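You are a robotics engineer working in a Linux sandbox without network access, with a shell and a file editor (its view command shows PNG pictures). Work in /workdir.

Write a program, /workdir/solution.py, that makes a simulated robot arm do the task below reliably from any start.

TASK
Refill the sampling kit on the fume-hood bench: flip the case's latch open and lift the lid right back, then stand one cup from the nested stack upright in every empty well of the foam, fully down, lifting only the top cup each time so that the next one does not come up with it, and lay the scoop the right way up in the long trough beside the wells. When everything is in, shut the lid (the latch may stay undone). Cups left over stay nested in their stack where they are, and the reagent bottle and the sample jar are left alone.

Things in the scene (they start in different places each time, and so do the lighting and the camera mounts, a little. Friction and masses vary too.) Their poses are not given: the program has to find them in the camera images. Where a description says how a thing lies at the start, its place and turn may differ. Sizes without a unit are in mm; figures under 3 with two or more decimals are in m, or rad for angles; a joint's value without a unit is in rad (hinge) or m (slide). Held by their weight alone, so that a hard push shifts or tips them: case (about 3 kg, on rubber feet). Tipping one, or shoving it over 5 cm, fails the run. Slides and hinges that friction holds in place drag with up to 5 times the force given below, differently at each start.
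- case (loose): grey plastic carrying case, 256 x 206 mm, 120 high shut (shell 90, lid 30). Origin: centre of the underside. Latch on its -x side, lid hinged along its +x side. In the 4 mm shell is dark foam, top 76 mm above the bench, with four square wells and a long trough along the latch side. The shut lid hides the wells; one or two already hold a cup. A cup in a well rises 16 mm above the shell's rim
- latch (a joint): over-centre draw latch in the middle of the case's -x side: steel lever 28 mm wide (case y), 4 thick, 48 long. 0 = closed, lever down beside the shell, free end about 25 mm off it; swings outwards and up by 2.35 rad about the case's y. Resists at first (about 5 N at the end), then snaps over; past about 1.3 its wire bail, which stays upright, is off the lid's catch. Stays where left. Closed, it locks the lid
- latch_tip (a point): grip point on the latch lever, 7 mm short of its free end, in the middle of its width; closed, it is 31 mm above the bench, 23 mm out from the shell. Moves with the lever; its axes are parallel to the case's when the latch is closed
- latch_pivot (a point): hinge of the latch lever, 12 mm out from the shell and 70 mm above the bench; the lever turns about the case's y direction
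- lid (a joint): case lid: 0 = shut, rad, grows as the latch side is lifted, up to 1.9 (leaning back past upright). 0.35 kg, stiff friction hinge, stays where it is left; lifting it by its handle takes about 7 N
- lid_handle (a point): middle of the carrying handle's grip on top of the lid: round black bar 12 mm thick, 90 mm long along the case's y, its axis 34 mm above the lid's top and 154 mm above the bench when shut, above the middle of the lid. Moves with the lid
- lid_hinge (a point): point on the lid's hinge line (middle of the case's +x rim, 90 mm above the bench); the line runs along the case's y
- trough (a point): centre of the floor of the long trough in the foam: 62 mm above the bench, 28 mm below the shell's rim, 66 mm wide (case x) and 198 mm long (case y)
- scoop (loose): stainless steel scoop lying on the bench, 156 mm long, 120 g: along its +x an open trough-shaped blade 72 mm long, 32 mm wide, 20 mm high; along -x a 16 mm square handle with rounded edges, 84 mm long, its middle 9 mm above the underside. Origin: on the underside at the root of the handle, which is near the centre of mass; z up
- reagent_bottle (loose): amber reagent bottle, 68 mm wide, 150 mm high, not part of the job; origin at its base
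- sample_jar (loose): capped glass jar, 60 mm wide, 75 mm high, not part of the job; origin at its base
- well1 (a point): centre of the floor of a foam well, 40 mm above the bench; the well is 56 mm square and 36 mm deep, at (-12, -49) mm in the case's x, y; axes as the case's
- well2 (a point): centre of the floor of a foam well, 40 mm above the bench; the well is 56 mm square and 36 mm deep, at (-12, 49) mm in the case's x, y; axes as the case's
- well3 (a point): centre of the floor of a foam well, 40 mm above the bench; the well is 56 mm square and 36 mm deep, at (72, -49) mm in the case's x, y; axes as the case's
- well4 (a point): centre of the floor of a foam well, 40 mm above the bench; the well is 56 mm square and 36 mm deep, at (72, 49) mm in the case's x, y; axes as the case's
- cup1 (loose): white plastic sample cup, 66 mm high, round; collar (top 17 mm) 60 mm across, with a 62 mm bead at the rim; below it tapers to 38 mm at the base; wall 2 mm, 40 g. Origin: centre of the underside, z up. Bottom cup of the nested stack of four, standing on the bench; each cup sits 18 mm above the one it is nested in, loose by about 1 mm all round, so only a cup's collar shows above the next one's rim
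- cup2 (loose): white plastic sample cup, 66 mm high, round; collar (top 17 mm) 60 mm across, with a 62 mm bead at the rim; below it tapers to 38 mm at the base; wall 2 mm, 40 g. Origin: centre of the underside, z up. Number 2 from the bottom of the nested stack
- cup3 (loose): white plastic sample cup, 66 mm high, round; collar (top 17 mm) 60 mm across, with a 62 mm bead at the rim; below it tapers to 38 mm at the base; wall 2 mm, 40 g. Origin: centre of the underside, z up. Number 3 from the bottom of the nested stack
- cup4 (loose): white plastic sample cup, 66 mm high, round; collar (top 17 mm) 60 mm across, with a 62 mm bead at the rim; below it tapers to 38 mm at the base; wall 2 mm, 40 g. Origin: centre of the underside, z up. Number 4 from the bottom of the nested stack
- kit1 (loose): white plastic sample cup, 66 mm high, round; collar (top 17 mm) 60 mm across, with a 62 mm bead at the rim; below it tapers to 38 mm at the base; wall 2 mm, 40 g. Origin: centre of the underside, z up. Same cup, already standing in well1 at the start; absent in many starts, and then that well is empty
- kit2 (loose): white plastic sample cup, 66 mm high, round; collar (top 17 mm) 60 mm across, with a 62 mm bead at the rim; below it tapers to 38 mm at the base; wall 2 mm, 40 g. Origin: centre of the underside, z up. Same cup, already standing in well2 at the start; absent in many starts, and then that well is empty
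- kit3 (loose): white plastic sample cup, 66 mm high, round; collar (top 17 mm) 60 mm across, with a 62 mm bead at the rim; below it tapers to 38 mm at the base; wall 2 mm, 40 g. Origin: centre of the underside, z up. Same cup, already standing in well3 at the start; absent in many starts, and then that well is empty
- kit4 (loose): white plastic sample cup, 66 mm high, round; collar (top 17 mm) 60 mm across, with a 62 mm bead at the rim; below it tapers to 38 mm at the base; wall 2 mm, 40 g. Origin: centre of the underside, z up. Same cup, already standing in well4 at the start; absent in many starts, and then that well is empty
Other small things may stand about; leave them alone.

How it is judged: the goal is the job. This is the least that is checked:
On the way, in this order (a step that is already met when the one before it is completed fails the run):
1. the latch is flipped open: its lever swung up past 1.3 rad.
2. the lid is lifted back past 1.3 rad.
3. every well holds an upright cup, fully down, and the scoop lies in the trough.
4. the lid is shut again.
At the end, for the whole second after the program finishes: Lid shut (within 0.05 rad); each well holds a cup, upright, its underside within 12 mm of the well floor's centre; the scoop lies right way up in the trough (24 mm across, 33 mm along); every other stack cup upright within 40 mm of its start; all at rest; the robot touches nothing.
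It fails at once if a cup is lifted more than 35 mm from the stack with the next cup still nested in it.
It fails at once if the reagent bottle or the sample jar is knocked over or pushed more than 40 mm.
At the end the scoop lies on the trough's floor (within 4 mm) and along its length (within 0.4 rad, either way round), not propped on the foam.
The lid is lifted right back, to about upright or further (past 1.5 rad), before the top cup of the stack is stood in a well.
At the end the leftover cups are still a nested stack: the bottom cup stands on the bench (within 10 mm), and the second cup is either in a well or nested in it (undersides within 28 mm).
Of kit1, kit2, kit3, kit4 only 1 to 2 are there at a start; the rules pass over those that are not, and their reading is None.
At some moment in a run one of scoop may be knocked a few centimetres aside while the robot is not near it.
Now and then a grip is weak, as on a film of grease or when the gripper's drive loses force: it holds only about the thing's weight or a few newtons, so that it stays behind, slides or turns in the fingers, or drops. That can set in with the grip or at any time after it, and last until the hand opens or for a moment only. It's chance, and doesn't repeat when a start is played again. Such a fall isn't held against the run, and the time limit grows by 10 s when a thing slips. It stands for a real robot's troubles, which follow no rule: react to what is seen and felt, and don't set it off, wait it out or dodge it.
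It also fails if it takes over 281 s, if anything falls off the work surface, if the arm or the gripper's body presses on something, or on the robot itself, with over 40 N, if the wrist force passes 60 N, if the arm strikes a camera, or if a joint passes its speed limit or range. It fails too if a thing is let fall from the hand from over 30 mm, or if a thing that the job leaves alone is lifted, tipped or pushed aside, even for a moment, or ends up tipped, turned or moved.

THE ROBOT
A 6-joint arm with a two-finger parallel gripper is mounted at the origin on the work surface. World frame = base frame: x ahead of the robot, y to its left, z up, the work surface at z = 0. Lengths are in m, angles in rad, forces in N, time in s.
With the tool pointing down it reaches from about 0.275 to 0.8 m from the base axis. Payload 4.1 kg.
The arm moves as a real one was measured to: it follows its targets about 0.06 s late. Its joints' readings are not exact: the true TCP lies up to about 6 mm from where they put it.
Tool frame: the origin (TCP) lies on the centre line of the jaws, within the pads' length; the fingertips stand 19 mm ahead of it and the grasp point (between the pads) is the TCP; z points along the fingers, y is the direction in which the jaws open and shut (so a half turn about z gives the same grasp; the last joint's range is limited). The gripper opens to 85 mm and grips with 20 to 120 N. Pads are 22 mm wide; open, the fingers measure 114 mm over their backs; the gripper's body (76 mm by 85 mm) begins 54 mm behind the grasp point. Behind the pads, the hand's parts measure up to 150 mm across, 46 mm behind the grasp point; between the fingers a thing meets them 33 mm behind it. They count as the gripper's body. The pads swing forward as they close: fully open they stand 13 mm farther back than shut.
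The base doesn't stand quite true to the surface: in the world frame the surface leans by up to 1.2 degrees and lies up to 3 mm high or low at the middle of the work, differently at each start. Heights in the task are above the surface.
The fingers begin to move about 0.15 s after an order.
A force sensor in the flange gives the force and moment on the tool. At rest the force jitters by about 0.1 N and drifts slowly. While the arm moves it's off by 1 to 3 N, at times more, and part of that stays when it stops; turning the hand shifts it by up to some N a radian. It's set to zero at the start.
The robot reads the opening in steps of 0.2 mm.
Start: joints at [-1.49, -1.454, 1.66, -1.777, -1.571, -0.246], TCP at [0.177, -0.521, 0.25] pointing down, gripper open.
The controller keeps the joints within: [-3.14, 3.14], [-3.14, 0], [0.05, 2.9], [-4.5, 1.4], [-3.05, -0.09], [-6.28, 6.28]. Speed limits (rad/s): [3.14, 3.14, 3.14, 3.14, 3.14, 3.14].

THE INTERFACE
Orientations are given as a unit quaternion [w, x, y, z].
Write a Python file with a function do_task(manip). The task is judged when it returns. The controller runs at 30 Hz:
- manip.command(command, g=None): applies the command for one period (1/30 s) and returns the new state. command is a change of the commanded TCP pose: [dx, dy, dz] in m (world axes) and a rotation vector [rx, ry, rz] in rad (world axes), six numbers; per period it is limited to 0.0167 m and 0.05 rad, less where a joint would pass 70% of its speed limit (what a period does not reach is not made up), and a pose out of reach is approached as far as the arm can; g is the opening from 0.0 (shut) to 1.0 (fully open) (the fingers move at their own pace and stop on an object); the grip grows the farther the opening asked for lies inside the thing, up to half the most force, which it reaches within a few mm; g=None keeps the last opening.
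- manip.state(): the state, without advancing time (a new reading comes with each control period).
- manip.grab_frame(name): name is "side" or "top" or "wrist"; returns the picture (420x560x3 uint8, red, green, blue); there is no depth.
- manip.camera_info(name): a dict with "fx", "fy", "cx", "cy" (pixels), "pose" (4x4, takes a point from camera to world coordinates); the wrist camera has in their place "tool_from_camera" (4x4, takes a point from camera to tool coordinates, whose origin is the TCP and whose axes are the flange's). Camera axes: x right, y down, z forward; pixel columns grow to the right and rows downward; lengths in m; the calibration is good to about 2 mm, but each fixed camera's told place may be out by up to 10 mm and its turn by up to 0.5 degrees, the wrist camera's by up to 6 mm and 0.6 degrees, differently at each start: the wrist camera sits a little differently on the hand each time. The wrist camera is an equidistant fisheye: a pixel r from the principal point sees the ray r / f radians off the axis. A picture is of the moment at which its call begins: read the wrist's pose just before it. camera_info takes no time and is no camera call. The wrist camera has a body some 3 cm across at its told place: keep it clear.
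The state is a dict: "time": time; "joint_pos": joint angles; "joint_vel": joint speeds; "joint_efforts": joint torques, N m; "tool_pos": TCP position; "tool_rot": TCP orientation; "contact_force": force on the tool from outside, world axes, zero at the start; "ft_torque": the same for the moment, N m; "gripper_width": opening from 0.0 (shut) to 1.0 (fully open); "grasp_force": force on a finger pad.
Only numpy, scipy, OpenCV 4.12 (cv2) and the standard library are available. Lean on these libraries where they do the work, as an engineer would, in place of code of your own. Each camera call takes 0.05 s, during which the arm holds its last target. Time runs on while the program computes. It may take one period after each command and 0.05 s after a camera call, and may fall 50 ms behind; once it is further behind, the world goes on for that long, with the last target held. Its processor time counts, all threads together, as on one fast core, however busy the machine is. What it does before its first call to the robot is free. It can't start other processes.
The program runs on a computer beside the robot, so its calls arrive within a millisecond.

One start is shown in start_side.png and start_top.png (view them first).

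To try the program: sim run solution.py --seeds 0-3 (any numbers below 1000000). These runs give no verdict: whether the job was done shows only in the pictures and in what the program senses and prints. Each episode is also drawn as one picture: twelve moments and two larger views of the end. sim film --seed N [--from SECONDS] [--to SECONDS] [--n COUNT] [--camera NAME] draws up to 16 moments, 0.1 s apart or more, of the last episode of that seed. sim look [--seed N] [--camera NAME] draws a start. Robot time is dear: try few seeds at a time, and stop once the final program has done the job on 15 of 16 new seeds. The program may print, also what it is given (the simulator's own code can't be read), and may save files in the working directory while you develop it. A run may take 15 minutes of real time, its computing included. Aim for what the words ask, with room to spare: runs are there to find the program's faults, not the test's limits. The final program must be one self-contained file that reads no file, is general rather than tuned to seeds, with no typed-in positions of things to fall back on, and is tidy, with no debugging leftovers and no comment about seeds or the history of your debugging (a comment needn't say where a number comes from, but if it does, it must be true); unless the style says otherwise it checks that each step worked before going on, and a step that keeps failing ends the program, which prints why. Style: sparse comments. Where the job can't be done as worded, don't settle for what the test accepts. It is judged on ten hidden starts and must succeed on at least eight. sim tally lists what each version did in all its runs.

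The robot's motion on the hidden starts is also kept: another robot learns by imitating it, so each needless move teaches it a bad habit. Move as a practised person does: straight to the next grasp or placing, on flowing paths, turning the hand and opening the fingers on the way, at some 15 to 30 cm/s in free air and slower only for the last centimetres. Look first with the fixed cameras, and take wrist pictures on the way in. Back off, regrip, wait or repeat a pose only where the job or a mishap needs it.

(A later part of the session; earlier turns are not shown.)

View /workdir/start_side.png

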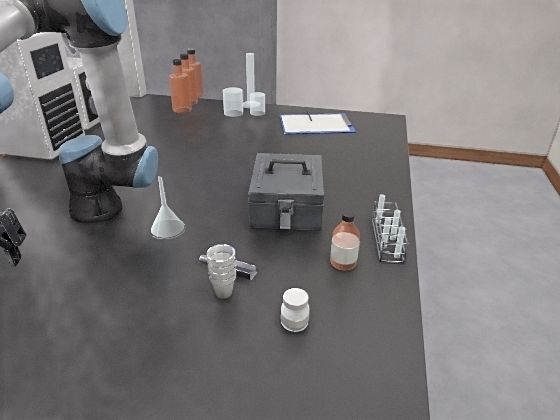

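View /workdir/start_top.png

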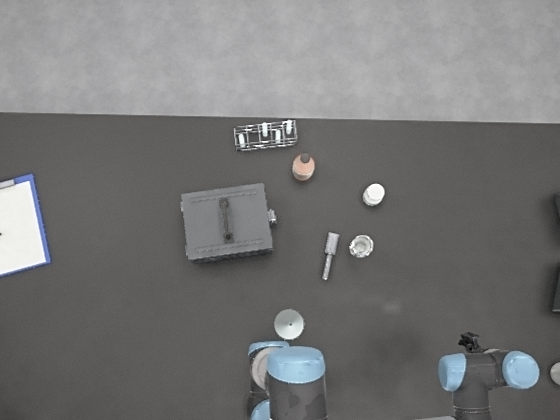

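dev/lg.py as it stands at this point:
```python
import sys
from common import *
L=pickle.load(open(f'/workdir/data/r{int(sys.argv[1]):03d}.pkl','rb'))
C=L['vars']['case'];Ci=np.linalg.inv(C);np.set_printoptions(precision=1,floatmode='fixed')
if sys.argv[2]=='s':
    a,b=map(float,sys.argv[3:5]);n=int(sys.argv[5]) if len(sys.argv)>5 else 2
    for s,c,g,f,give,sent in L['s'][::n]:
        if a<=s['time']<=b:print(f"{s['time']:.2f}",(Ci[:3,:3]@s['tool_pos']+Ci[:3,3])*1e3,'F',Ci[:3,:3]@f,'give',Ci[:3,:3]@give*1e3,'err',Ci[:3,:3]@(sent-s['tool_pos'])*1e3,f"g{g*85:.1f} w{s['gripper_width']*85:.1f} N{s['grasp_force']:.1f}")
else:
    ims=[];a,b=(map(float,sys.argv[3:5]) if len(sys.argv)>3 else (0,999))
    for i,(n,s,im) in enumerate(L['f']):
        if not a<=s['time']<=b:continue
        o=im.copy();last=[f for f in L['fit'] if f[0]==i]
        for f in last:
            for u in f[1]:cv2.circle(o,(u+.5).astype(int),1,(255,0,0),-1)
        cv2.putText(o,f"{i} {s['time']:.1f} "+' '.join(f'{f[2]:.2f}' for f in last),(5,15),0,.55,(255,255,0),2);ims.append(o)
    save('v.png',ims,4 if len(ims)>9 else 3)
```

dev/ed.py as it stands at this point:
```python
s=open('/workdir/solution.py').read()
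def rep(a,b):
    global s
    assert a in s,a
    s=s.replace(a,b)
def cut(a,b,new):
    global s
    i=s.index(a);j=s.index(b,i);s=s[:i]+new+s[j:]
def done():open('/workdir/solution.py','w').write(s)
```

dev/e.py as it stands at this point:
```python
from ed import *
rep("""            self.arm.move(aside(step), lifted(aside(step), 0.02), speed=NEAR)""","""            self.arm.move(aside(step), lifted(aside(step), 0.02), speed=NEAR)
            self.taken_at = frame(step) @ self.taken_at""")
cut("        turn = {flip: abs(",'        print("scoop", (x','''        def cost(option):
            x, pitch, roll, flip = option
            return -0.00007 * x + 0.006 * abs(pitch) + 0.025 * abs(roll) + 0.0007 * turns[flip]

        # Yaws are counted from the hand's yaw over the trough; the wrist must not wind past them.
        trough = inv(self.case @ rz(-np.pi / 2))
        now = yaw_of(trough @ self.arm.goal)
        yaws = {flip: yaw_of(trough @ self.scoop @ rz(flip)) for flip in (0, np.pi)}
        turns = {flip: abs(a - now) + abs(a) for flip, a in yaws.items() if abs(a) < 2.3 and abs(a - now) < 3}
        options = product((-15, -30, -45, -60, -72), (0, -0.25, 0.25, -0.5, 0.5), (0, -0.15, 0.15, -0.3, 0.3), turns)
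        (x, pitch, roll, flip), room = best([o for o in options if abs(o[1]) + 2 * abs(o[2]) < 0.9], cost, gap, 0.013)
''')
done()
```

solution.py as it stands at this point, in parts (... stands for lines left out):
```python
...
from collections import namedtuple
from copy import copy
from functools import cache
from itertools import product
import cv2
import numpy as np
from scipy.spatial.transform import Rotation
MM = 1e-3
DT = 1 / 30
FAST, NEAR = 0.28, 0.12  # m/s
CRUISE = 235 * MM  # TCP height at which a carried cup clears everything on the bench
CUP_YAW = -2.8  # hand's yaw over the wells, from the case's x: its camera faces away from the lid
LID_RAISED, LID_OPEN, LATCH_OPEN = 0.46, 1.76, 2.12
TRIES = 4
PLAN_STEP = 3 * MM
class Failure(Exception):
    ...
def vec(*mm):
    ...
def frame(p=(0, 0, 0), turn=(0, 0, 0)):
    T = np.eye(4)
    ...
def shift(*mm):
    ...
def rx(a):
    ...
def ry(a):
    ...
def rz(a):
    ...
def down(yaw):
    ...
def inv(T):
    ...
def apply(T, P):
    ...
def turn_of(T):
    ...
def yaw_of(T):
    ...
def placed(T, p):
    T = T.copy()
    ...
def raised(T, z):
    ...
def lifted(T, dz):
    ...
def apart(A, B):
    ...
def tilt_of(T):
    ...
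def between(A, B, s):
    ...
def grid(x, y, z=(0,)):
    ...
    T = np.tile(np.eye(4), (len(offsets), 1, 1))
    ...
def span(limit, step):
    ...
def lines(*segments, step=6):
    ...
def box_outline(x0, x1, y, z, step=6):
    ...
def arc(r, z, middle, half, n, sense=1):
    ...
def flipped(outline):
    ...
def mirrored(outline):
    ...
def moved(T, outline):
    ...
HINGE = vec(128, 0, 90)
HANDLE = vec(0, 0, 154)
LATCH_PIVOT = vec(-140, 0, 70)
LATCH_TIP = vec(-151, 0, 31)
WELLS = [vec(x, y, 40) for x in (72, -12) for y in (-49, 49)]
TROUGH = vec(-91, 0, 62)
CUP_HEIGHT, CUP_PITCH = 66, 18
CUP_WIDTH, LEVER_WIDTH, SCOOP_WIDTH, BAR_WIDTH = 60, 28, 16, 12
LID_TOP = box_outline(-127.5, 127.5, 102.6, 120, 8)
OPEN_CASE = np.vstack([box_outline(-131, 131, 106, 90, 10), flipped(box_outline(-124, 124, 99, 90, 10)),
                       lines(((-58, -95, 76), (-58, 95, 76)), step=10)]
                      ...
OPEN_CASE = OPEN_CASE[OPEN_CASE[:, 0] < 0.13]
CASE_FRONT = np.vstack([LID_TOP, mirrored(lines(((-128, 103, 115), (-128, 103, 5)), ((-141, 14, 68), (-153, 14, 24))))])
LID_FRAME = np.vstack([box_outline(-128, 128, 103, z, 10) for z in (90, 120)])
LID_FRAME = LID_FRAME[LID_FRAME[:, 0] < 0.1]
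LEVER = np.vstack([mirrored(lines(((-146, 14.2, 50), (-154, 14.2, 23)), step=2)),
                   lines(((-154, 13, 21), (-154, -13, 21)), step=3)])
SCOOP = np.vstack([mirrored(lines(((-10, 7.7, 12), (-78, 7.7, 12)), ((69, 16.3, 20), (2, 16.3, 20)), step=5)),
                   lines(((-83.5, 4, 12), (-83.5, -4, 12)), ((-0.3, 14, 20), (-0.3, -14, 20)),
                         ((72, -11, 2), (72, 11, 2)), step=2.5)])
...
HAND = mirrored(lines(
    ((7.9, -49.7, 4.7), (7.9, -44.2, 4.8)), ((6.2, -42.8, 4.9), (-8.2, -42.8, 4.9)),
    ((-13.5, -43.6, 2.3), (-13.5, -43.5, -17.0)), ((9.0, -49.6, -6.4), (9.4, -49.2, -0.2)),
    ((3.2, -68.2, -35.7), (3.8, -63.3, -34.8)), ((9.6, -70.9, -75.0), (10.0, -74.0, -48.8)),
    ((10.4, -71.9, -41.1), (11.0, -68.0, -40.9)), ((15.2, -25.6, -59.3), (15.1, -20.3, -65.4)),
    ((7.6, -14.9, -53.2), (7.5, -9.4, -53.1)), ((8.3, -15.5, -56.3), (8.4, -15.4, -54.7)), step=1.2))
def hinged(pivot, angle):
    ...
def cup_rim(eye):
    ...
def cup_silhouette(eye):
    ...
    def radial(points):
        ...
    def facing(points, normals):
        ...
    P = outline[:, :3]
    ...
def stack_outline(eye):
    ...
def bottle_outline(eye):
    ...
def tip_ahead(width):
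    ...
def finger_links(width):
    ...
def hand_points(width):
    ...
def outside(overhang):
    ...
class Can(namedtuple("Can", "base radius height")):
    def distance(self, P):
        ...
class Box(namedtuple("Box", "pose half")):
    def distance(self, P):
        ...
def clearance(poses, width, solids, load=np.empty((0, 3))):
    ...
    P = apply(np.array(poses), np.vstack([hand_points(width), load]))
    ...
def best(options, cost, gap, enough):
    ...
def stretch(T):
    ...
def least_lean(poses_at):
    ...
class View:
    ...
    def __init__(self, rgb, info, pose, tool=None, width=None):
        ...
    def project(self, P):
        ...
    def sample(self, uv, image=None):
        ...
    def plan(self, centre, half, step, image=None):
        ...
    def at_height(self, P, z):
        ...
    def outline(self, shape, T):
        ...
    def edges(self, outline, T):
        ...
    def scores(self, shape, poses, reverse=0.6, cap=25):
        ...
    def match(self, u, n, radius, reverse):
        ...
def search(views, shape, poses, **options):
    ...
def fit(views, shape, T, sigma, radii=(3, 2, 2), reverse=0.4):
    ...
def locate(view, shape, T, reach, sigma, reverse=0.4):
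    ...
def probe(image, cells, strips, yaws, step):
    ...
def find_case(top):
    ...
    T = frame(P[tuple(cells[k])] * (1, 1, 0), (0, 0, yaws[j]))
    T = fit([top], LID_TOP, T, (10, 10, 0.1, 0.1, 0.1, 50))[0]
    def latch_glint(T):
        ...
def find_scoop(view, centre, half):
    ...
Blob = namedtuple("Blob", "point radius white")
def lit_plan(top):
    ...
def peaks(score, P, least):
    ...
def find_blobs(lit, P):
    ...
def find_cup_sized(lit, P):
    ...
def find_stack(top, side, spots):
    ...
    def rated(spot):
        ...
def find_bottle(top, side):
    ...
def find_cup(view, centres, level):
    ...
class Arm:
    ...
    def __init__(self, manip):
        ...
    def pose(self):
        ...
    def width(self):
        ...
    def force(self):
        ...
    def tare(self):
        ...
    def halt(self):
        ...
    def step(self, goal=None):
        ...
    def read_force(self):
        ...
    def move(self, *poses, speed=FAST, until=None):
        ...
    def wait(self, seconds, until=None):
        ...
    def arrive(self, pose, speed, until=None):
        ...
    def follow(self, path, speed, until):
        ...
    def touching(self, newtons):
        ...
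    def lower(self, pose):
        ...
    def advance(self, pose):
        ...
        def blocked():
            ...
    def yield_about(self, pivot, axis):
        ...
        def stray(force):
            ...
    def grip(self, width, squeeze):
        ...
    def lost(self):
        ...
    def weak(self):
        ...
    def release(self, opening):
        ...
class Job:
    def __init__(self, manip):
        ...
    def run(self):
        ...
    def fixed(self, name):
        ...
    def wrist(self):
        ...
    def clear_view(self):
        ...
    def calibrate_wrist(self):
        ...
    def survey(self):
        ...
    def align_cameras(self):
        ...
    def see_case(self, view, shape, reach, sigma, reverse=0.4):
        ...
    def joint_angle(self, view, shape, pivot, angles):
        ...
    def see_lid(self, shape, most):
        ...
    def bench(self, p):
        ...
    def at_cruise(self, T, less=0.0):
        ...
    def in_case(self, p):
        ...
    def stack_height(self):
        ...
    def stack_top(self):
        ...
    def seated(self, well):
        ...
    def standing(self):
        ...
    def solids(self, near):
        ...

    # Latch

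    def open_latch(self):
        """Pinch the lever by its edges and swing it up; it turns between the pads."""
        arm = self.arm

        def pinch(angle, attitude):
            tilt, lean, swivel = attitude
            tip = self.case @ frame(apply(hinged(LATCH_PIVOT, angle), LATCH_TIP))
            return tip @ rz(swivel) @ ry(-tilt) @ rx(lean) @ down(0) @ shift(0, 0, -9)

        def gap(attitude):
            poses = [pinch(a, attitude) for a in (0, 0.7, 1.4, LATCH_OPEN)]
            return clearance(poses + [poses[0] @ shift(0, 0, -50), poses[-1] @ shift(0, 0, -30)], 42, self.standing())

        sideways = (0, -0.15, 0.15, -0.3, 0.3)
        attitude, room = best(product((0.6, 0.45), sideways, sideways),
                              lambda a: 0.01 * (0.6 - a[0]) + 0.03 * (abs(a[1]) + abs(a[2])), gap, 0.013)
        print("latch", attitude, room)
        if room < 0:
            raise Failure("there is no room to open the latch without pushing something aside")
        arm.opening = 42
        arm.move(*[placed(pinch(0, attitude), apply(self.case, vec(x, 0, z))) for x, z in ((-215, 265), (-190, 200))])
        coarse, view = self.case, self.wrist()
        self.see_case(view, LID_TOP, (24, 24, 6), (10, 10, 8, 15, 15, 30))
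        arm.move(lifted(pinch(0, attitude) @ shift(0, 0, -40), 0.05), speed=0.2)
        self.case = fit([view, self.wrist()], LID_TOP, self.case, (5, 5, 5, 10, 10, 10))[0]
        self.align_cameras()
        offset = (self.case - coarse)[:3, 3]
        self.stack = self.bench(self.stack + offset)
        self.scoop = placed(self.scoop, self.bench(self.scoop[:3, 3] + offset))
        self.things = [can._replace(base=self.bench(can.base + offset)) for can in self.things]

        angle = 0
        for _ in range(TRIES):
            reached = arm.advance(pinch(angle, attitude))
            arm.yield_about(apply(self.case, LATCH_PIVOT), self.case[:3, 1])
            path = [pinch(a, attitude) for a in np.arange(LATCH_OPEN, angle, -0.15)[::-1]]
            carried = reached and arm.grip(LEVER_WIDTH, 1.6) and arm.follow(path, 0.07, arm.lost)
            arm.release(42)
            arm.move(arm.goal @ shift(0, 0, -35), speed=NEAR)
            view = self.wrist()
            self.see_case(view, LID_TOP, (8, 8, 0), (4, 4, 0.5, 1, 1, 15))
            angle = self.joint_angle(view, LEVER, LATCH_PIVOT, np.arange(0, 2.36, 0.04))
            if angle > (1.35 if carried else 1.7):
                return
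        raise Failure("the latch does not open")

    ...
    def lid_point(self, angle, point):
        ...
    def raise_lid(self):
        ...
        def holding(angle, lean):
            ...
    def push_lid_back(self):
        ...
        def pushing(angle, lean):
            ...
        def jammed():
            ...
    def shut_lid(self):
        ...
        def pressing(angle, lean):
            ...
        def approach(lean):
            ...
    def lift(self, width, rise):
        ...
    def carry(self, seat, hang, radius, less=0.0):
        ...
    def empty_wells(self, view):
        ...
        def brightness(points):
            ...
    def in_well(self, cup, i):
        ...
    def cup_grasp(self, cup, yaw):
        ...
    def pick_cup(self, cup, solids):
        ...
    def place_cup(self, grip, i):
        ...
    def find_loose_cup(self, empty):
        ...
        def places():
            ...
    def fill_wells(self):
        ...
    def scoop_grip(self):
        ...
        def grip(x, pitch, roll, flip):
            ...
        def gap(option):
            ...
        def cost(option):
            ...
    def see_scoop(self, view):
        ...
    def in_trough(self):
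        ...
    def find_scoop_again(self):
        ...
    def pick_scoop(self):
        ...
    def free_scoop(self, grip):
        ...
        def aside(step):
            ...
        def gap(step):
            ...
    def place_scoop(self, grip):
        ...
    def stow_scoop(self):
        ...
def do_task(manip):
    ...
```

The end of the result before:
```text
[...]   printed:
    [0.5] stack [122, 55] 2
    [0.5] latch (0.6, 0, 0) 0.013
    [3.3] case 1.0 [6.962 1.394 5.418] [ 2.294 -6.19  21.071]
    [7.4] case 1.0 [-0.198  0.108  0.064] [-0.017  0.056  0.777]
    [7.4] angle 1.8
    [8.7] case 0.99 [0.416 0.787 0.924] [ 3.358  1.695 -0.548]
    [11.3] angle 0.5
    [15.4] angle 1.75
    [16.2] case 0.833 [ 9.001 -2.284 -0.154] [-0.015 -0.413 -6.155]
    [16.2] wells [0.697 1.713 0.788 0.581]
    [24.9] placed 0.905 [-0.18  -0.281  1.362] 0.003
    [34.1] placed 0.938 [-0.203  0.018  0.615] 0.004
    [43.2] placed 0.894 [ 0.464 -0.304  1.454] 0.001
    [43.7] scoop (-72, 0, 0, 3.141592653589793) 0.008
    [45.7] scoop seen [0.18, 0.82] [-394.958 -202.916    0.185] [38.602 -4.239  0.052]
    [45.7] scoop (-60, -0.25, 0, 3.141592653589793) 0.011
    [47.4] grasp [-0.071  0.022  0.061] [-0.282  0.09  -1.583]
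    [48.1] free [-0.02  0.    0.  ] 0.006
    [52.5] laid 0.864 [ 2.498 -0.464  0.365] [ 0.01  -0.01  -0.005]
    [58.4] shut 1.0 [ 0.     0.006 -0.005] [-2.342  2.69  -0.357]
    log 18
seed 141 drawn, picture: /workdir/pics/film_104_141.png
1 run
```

```bash
cd /workdir/dev; python3 lg.py 17 s 4.2 10.3 3; python3 lg.py 18 s 9.9 15.4 3 | cut -c1-55; python3 lg.py 17 f 2 20; cd ..; sim film --seed 129 --from 4 --to 7.3 --n 8
```

View /workdir/v.png

```text
4.28 [-146.1   11.6   41.4] F [-0.5 -0.7 -0.2] give [0.0 0.0 0.0] err [ 0.2 -0.3 -0.4] g42.0 w42.0 N0.0
4.38 [-144.6   10.3   38.8] F [-1.0 -0.2 -0.0] give [0.0 0.0 0.0] err [ 0.1 -0.2 -0.2] g42.0 w42.0 N0.0
4.47 [-144.1    9.9   38.0] F [-0.1  0.0  0.4] give [0.0 0.0 0.0] err [-0.1 -0.0  0.1] g26.4 w42.0 N0.0
4.58 [-144.1    9.9   38.0] F [-0.0  0.3  0.5] give [0.0 0.0 0.0] err [-0.1 -0.0  0.1] g26.4 w42.0 N0.0
4.67 [-144.1    9.8   38.0] F [-0.4  0.2  0.5] give [0.0 0.0 0.0] err [-0.0  0.0  0.0] g26.4 w31.3 N0.0
4.78 [-144.2    9.8   38.3] F [-0.8  2.0  3.3] give [0.0 0.0 0.0] err [ 0.1  0.1 -0.2] g26.4 w26.8 N19.1
4.88 [-144.2    9.8   38.2] F [-0.8  1.8  3.1] give [0.0 0.0 0.0] err [ 0.1  0.1 -0.2] g26.4 w26.8 N19.1
4.97 [-144.6    9.9   38.3] F [-0.3  1.4  2.8] give [0.0 0.0 0.0] err [-0.1  0.0 -0.1] g26.4 w26.8 N18.6
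5.08 [-146.6   10.0   39.1] F [2.8 0.2 0.2] give [0.0 0.0 0.0] err [-0.8 -0.1  0.3] g26.4 w26.8 N15.9
5.17 [-151.0   10.4   40.8] F [ 3.2 -0.1 -4.2] give [0.0 0.0 0.0] err [-1.2 -0.2  0.9] g26.4 w26.6 N11.1
5.28 [-156.2   10.7   43.7] F [ 2.0  2.3 -5.5] give [0.0 0.0 0.0] err [-1.1 -0.4  1.2] g26.4 w26.6 N8.0
5.38 [-160.9   11.0   47.4] F [ 1.3  4.8 -5.9] give [0.0 0.0 0.0] err [-0.9 -0.6  1.5] g26.4 w26.6 N8.5
5.47 [-165.0   11.3   51.8] F [ 1.3  4.9 -7.4] give [0.0 0.1 0.0] err [-0.7 -0.7  1.7] g26.4 w26.6 N12.6
5.58 [-168.3   11.5   56.7] F [  0.3   4.0 -10.7] give [0.0 0.1 0.0] err [-0.5 -0.7  1.9] g26.4 w26.6 N18.6
5.67 [-170.9   11.6   62.0] F [ -0.7   0.4 -14.1] give [-0.0  0.1  0.0] err [-0.3 -0.7  2.1] g26.4 w26.6 N25.2
5.78 [-172.2   11.6   67.7] F [  2.9   0.3 -15.5] give [-0.0  0.1  0.0] err [-0.5 -0.7  2.3] g26.4 w26.6 N30.4
5.88 [-172.6   11.6   73.7] F [  5.6  -1.3 -16.1] give [0.1 0.1 0.0] err [-0.7 -0.6  2.4] g26.4 w26.6 N33.5
5.97 [-172.2   11.4   79.7] F [  4.4  -0.8 -15.8] give [0.3 0.1 0.0] err [-0.6 -0.6  2.3] g26.4 w26.6 N34.6
6.08 [-171.0   11.4   85.6] F [  4.1  -1.4 -16.2] give [ 0.5  0.0 -0.0] err [-0.4 -0.6  2.3] g26.4 w26.6 N34.6
6.17 [-168.9   11.3   91.3] F [  3.9  -0.4 -15.9] give [ 0.8 -0.0 -0.1] err [-0.2 -0.6  2.3] g26.4 w26.6 N34.4
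6.28 [-166.1   11.1   96.6] F [  1.5  -0.3 -15.5] give [ 1.0 -0.1 -0.2] err [ 0.2 -0.6  2.1] g26.4 w26.6 N33.1
6.38 [-163.0   11.0  101.2] F [ -1.8   0.6 -13.6] give [ 1.2 -0.1 -0.4] err [ 0.5 -0.6  1.9] g26.4 w26.6 N31.0
6.47 [-160.7   10.9  104.3] F [ -3.8   1.5 -12.2] give [ 1.2 -0.1 -0.5] err [ 0.6 -0.6  1.4] g26.4 w26.6 N29.5
6.58 [-160.0   10.8  105.2] F [ -5.6   2.2 -11.9] give [ 1.2 -0.1 -0.5] err [ 0.6 -0.6  1.1] g42.0 w26.6 N29.0
6.67 [-159.9   10.9  105.2] F [ -5.8   1.5 -12.1] give [ 1.2 -0.1 -0.6] err [ 0.6 -0.6  1.1] g42.0 w26.6 N29.0
6.78 [-159.6   10.5  105.8] F [ 0.1  1.1 -1.9] give [ 1.2 -0.1 -0.5] err [ 0.2 -0.2  0.4] g42.0 w37.3 N0.0
6.88 [-159.8   10.6  106.7] F [ 0.4 -0.2 -0.5] give [ 1.0 -0.1 -0.5] err [-0.1  0.0  0.2] g42.0 w42.0 N0.0
6.97 [-161.8   12.2  110.0] F [ 1.1 -0.8 -0.9] give [ 0.9 -0.1 -0.4] err [-0.6  0.3  0.9] g42.0 w42.0 N0.0
7.12 [-167.6   16.3  119.2] F [ 0.8 -0.7 -0.4] give [ 0.7 -0.1 -0.3] err [ 0.3  0.1 -0.5] g42.0 w42.0 N0.0
7.22 [-171.8   19.9  125.1] F [ 0.4 -0.2  0.1] give [ 0.6 -0.1 -0.3] err [-0.8  0.6  1.0] g42.0 w42.0 N0.0
7.33 [-176.4   22.3  125.1] F [-0.0 -0.1  1.6] give [ 0.6 -0.1 -0.3] err [-0.3  0.5 -1.2] g42.0 w42.0 N0.0
7.42 [-178.8   22.8  112.7] F [-0.3  0.5 -0.7] give [ 0.5 -0.0 -0.2] err [-0.1  0.2 -2.8] g42.0 w42.0 N0.0
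7.53 [-179.9   22.0   95.1] F [ 0.1 -0.8 -1.5] give [ 0.4 -0.0 -0.2] err [-0.1 -0.1 -2.6] g42.0 w42.0 N0.0
7.62 [-179.0   20.1   79.9] F [-1.3 -0.3 -2.6] give [ 0.3 -0.0 -0.2] err [ 0.3 -0.5 -1.8] g42.0 w42.0 N0.0
7.72 [-175.2   16.6   69.2] F [-0.5 -0.1 -2.9] give [ 0.3 -0.0 -0.1] err [ 0.7 -0.6 -1.1] g42.0 w42.0 N0.0
7.83 [-170.8   13.1   61.9] F [ 0.3  0.1 -2.5] give [ 0.3 -0.0 -0.1] err [ 0.5 -0.5 -0.7] g42.0 w42.0 N0.0
7.92 [-167.8   10.6   56.9] F [ 0.1 -0.2 -1.3] give [ 0.2 -0.0 -0.1] err [ 0.3 -0.3 -0.5] g42.0 w42.0 N0.0
8.03 [-165.8    9.0   53.7] F [-0.2 -0.2 -2.1] give [ 0.2 -0.0 -0.1] err [ 0.1 -0.2 -0.3] g42.0 w42.0 N0.0
8.12 [-165.0    8.4   52.4] F [-0.2 -0.3 -2.1] give [ 0.2 -0.0 -0.1] err [-0.0 -0.1  0.0] g42.0 w42.0 N0.0
8.22 [-165.0    8.2   52.2] F [0.2 0.5 0.3] give [ 0.2 -0.0 -0.1] err [-0.0  0.0  0.0] g26.4 w42.0 N0.0
8.32 [-165.0    8.2   52.3] F [0.2 0.4 0.4] give [ 0.2 -0.0 -0.1] err [-0.0  0.0 -0.0] g26.4 w36.2 N0.0
8.43 [-165.0    8.2   52.3] F [0.5 0.6 0.8] give [ 0.2 -0.0 -0.1] err [ 0.0  0.0 -0.0] g26.4 w26.8 N16.0
8.53 [-165.0    8.2   52.3] F [0.4 0.9 0.4] give [ 0.2 -0.0 -0.1] err [-0.0  0.0  0.0] g26.4 w26.8 N16.3
8.62 [-165.2    8.3   52.4] F [ 0.9  0.5 -0.7] give [ 0.2 -0.0 -0.1] err [-0.1 -0.0  0.1] g26.4 w26.8 N16.4
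8.72 [-166.0    8.4   53.8] F [ 1.9 -1.3 -4.0] give [ 0.2 -0.0 -0.1] err [-0.4 -0.1  0.7] g26.4 w26.8 N18.4
8.82 [-168.0    8.6   57.3] F [  2.7  -4.4 -10.4] give [ 0.2 -0.0 -0.1] err [-0.7 -0.2  1.4] g26.4 w26.8 N24.0
8.93 [-170.3    8.9   62.1] F [  2.8  -2.1 -15.1] give [ 0.2 -0.0 -0.1] err [-0.8 -0.5  2.0] g26.4 w26.8 N31.6
9.03 [-171.7    9.0   67.6] F [  5.4   0.4 -16.0] give [ 0.2 -0.0 -0.1] err [-0.8 -0.6  2.4] g26.4 w26.8 N34.9
9.12 [-172.4    9.0   73.7] F [  4.4  -0.5 -15.3] give [ 0.3 -0.1 -0.1] err [-0.6 -0.6  2.3] g26.4 w26.8 N35.1
9.22 [-172.0    8.9   79.7] F [  4.9  -0.7 -15.7] give [ 0.5 -0.1 -0.1] err [-0.6 -0.6  2.3] g26.4 w26.8 N35.3
9.32 [-170.7    8.8   85.5] F [  5.7  -1.3 -15.9] give [ 0.8 -0.2 -0.1] err [-0.4 -0.6  2.3] g26.4 w26.8 N35.8
9.43 [-168.5    8.8   91.2] F [  4.2  -1.0 -16.2] give [ 1.1 -0.2 -0.2] err [-0.2 -0.6  2.3] g26.4 w26.8 N35.6
9.53 [-165.8    8.6   96.5] F [  2.0   0.1 -14.7] give [ 1.3 -0.3 -0.3] err [ 0.1 -0.6  2.2] g26.4 w26.8 N34.3
9.62 [-162.6    8.5  101.1] F [ -0.8   1.4 -13.5] give [ 1.5 -0.3 -0.5] err [ 0.5 -0.6  1.9] g26.4 w26.8 N32.3
9.72 [-160.4    8.4  104.2] F [ -3.7   2.1 -11.8] give [ 1.5 -0.3 -0.6] err [ 0.6 -0.6  1.4] g26.4 w26.8 N30.9
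9.82 [-159.7    8.4  105.1] F [ -5.9   2.1 -11.3] give [ 1.5 -0.3 -0.6] err [ 0.5 -0.6  1.1] g42.0 w26.8 N30.5
9.93 [-159.7    8.4  105.1] F [ -5.9   2.0 -11.3] give [ 1.5 -0.3 -0.6] err [ 0.6 -0.6  1.1] g42.0 w26.8 N30.5
10.03 [-159.3    8.1  105.6] F [ 0.2  0.9 -1.2] give [ 1.4 -0.3 -0.6] err [ 0.2 -0.3  0.5] g42.0 w37.5 N0.0
10.12 [-159.6    8.1  106.6] F [-0.2  0.0 -0.0] give [ 1.2 -0.2 -0.5] err [-0.1  0.0  0.2] g42.0 w42.0 N0.0
10.22 [-161.6    9.8  109.9] F [ 0.2 -0.6 -0.6] give [ 1.1 -0.2 -0.4] err [-0.6  0.3  0.9] g42.0 w42.0 N0.0
9.96 [ -9.0   2.3 159.2] F [0.3 0.1 0.0] give [-0.0 -0.
10.06 [ -8.3   2.3 159.3] F [ 5.8 -0.8  0.3] give [ 0.2
10.16 [ -8.3   2.3 159.3] F [ 4.2 -0.3  0.9] give [ 0.2
10.26 [ -8.2   2.4 159.6] F [ 3.3 -2.3 -4.4] give [ 0.2
10.36 [ -6.5   2.4 162.6] F [ -0.4  -5.5 -13.2] give [ 
10.46 [ -2.3   2.3 170.1] F [ -4.3  -3.1 -12.4] give [ 
10.56 [  3.5   2.2 179.0] F [-7.9 -1.3 -7.9] give [ 0.3
10.66 [  9.9   2.2 187.6] F [-13.4  -0.0  -6.3] give [ 
10.76 [ 17.2   2.2 195.5] F [-12.9  -0.1  -6.3] give [ 
10.86 [ 24.6   2.2 202.6] F [-12.9   0.3  -5.2] give [ 
10.96 [ 29.9   2.1 207.2] F [-11.6   0.0  -3.6] give [ 
11.06 [ 31.6   2.1 208.7] F [-13.1   0.2  -2.8] give [ 
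11.16 [ 31.7   2.1 208.7] F [-12.9  -0.4  -3.0] give [ 
11.31 [ 33.0   2.3 209.4] F [-0.1  0.4  0.0] give [ 0.3
11.41 [ 33.0   2.4 210.2] F [-0.5  0.3 -0.4] give [ 0.2
11.51 [ 32.9   2.5 216.2] F [-0.4 -0.3 -1.4] give [ 0.2
11.61 [ 32.0   2.8 229.6] F [ 0.8  0.4 -1.1] give [ 0.2
11.71 [ 25.8   4.7 243.2] F [ 2.2 -0.8  0.3] give [ 0.1
11.81 [ 11.4   8.7 252.1] F [ 0.6  1.1 -0.4] give [ 0.1
11.91 [ -6.8  13.6 258.7] F [-1.3  0.4 -0.8] give [ 0.1
12.01 [-25.1  18.7 265.1] F [ 0.4 -0.4 -0.8] give [ 0.1
12.11 [-43.3  23.8 271.6] F [-0.1  0.6  1.0] give [ 0.1
12.21 [-61.5  28.9 278.1] F [-0.0  0.5 -0.7] give [ 0.1
12.31 [-79.6  34.0 284.6] F [ 0.6 -0.4 -1.0] give [ 0.1
12.41 [-96.8  38.6 288.5] F [-0.9  0.7  0.1] give [ 0.0
12.51 [-110.7   41.9  283.6] F [-0.3  1.1  1.2] give [ 
12.61 [-121.4   44.2  269.6] F [-0.3  1.3  1.6] give [ 
12.71 [-131.2   46.1  253.1] F [-1.5 -0.5  0.1] give [ 
12.81 [-140.9   48.0  236.7] F [ 0.4 -0.0 -0.3] give [ 
12.91 [-149.6   49.7  220.7] F [-0.7  1.3 -0.1] give [ 
13.01 [-151.5   51.0  206.9] F [-2.1 -0.3 -1.3] give [ 
13.11 [-143.7   51.4  196.5] F [-0.5 -0.4 -0.2] give [ 
13.21 [-131.7   51.5  188.4] F [0.5 0.1 0.1] give [ 0.0
13.31 [-121.5   51.7  184.7] F [ 1.1  0.8 -0.6] give [ 
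13.41 [-114.8   51.7  187.1] F [-12.0   0.8  -2.9] give
13.51 [-109.3   51.5  192.7] F [-13.1   2.2   0.3] give
13.61 [-104.5   51.5  199.1] F [-12.5   2.0   1.1] give
13.71 [-100.1   51.5  207.2] F [-12.9   1.3   1.2] give
13.81 [-93.5  51.6 219.3] F [-6.7 -1.0 -2.9] give [ 0.0
13.91 [-84.1  51.8 235.1] F [-0.6 -2.3 -6.2] give [ 0.0
14.01 [-73.1  51.9 251.3] F [ 0.1 -1.1 -6.4] give [ 0.0
14.11 [-60.9  52.1 266.5] F [ 0.2 -0.2 -5.8] give [ 0.0
14.21 [-47.8  52.1 280.8] F [-0.0  0.7 -6.1] give [ 0.0
14.31 [-33.7  52.2 294.0] F [-1.0  0.9 -6.8] give [ 0.0
14.41 [-18.5  52.3 306.0] F [-1.6 -0.0 -6.6] give [ 0.0
14.51 [ -2.3  52.4 316.1] F [-1.3 -0.9 -6.8] give [ 0.0
14.61 [ 14.9  52.3 324.5] F [-1.5 -1.4 -4.8] give [ 0.0
14.71 [ 32.9  52.2 331.4] F [-3.0 -2.7 -2.3] give [ 0.0
14.81 [ 51.3  52.2 337.0] F [-4.7 -3.4  0.7] give [ 0.0
14.91 [ 70.1  52.3 340.9] F [-4.4 -3.1  1.3] give [ 0.0
15.01 [ 89.2  52.5 343.4] F [-3.7 -2.4  1.8] give [ 0.0
15.11 [108.3  52.6 344.4] F [-3.5 -2.3  1.7] give [ 0.0
15.21 [127.4  52.7 343.9] F [-3.2 -1.6  1.5] give [ 0.0
15.31 [144.2  52.9 342.4] F [-2.2 -2.3  1.6] give [ 0.0
picture: /workdir/pics/part_5_129.png
```

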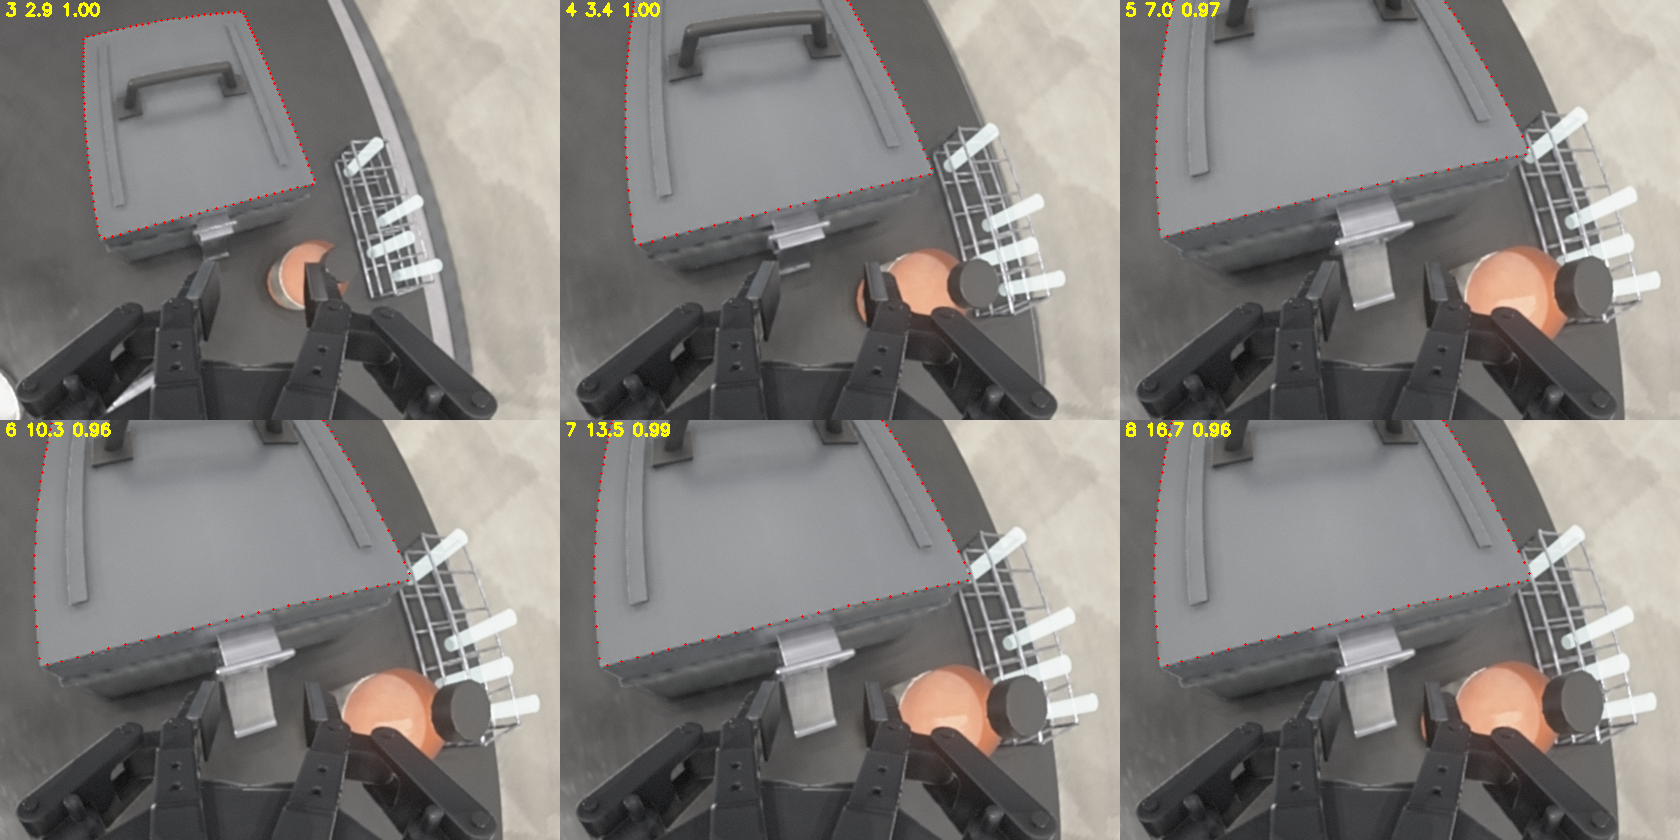

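```bash
cd /workdir/dev; cat > e.py <<'E'
from ed import *
cut("        def pinch(angle","        sideways = (0","""        def pinch(angle, attitude):
            # The hand straightens as the lever rises: between skewed pads the lever would wedge.
            tilt = np.interp(angle, (0, 0.6, LATCH_OPEN), (attitude[0], 0.35, 0.2))
            lean, swivel = np.multiply(attitude[1:], np.interp(angle, (0.3, 1), (1, 0)))
            tip = self.case @ frame(apply(hinged(LATCH_PIVOT, angle), LATCH_TIP))
            return tip @ rz(swivel) @ ry(-tilt) @ rx(lean) @ down(0) @ shift(0, 0, -9)

        def gap(attitude):
            poses = [pinch(a, attitude) for a in (0, 0.3, 0.6, 1, 1.5)]
            return clearance(poses + [poses[0] @ shift(0, 0, -50)], 36, self.standing())

        def stuck():
            return arm.lost() or arm.force[2] < -14

""")
rep("arm.follow(path, 0.07, arm.lost)","arm.follow(path, 0.07, stuck)")
done()
E
python3 e.py; cat t7.py; python3 t7.py 2>&1 | grep -v "latch (0.6, 0, 0) 0.013" | tail -40
```

```text
from common import *
import solution as S
from solution import *
S.print=lambda *a:out.append(a)
class M:
    def __init__(s,d):s.d=d
    def state(s):return s.d['state']
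    def camera_info(s,n):return s.d[n][1]
    def grab_frame(s,n):return s.d[n][0]
ims=[];R=[]
for k in list(range(24))+list(range(100,160)):
    out=[]
    j=Job(M(load(k)))
    try:j.calibrate_wrist();j.survey()
    except Failure as e:print(k,e);continue
    def stop(*a,**k):raise KeyError
    j.arm.move=stop
    try:j.open_latch()
    except (KeyError,Failure):pass
    import time;t=time.time();j.cups=2;j.lid=1.8;j.scoop_grip();t=time.time()-t
    if min(out[1][2],out[2][2])<.0129 or out[2][1][:3]!=(-15,0,0):print(k,out[1][1],round(out[1][2]*1e3),out[2][1][:3],round(out[2][2]*1e3),round(t,2),(apply(inv(j.case),j.scoop[:3,3])[:2]*1e3).round())
    R.append((k,*out[0][1],int(out[0][2])));v=j.first[0];o=v.rgb.copy()
    def dr(sh,T,c):
        for u in v.edges(v.outline(sh,T),T)[0]:cv2.circle(o,(u+.5).astype(int),0,c)
    dr(CASE_FRONT,j.case,(255,0,0));dr(stack_outline,frame(j.stack),(0,200,0));dr(SCOOP,j.scoop,(255,0,255))
    for c in j.things:dr(arc(c.radius*1e3,c.height*1e3,0,3,20),frame(c.base),(0,0,255))
    o=o[120:320,140:430].copy();cv2.putText(o,str(k),(3,14),0,.5,(255,255,0));ims.append(o)
save('v.png',ims[24:],7)
print(sorted(R,key=lambda r:r[1]-r[2])[:12],max(r[3] for r in R))
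2 (0.6, 0, 0) 13 (-15, 0, 0) 13 0.0 [-232.  -48.]
3 (0.6, 0, 0) 13 (-45, 0, 0) 13 0.01 [-223.  -56.]
14 (0.45, 0, 0) -26 (-60, 0, 0) 13 0.01 [-342.   36.]
15 (0.6, 0, 0) 13 (-15, -0.5, 0) 13 0.01 [-350. -152.]
19 (0.6, 0, 0) 13 (-30, 0, -0.15) 12 0.02 [-205.  -42.]
100 (0.6, 0, 0) 13 (-30, -0.25, 0) 13 0.01 [-244.  -39.]
103 (0.6, 0, 0) 13 (-30, -0.25, 0) 13 0.01 [-261.   14.]
108 (0.6, 0, 0) 13 (-45, 0, 0) 13 0.01 [-238.  -49.]
110 (0.6, 0, 0) 13 (-15, 0.25, 0) 13 0.01 [-260.  -35.]
111 (0.6, 0, 0) 13 (-72, 0, 0) 13 0.02 [-243.  -77.]
115 (0.6, 0, 0) 13 (-72, 0, 0.3) 13 0.07 [-214.   -5.]
117 (0.6, 0, 0) 13 (-15, -0.25, 0) 13 0.01 [-139. -156.]
118 (0.6, 0, 0) 13 (-15, 0.5, 0) 10 0.03 [-220.   23.]
127 (0.6, 0, 0) 13 (-15, 0.25, 0) 13 0.01 [-312. -159.]
129 (0.45, -0.15, 0) -5 (-15, 0, 0) 13 0.0 [-286.  171.]
138 (0.6, 0, 0) 13 (-30, 0, 0) 13 0.0 [-218.   42.]
139 (0.6, 0, 0) 13 (-15, 0, 0.15) 13 0.01 [-198.   56.]
141 (0.6, 0, 0) 13 (-60, -0.25, 0) 8 0.08 [-383. -171.]
143 (0.6, 0, 0) 13 (-15, 0.5, 0) 13 0.01 [-473. -231.]
147 (0.6, 0, 0) 13 (-15, 0.5, 0) 13 0.01 [-259.    9.]
153 (0.6, 0, 0) 13 (-15, 0.25, 0) 13 0.0 [-214.   87.]
154 (0.6, 0, 0) 13 (-45, 0, 0) 13 0.01 [-220.   37.]
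155 (0.6, 0, 0) 13 (-15, 0, -0.3) 13 0.06 [-244.    6.]
156 (0.6, 0, 0) 13 (-30, -0.25, 0) 13 0.01 [-112. -189.]
158 (0.45, 0, 0) 13 (-15, 0.25, 0.15) 2 0.16 [-180.  -51.]
[(153, 95, 74, 1), (112, 118, 94, 1), (119, 106, 77, 5), (123, 101, 72, 1), (116, 101, 66, 2), (127, 113, 78, 2), (140, 109, 72, 2), (149, 106, 68, 2), (106, 104, 65, 2), (137, 114, 73, 2), (12, 111, 69, 2), (114, 106, 64, 1)] 5
```

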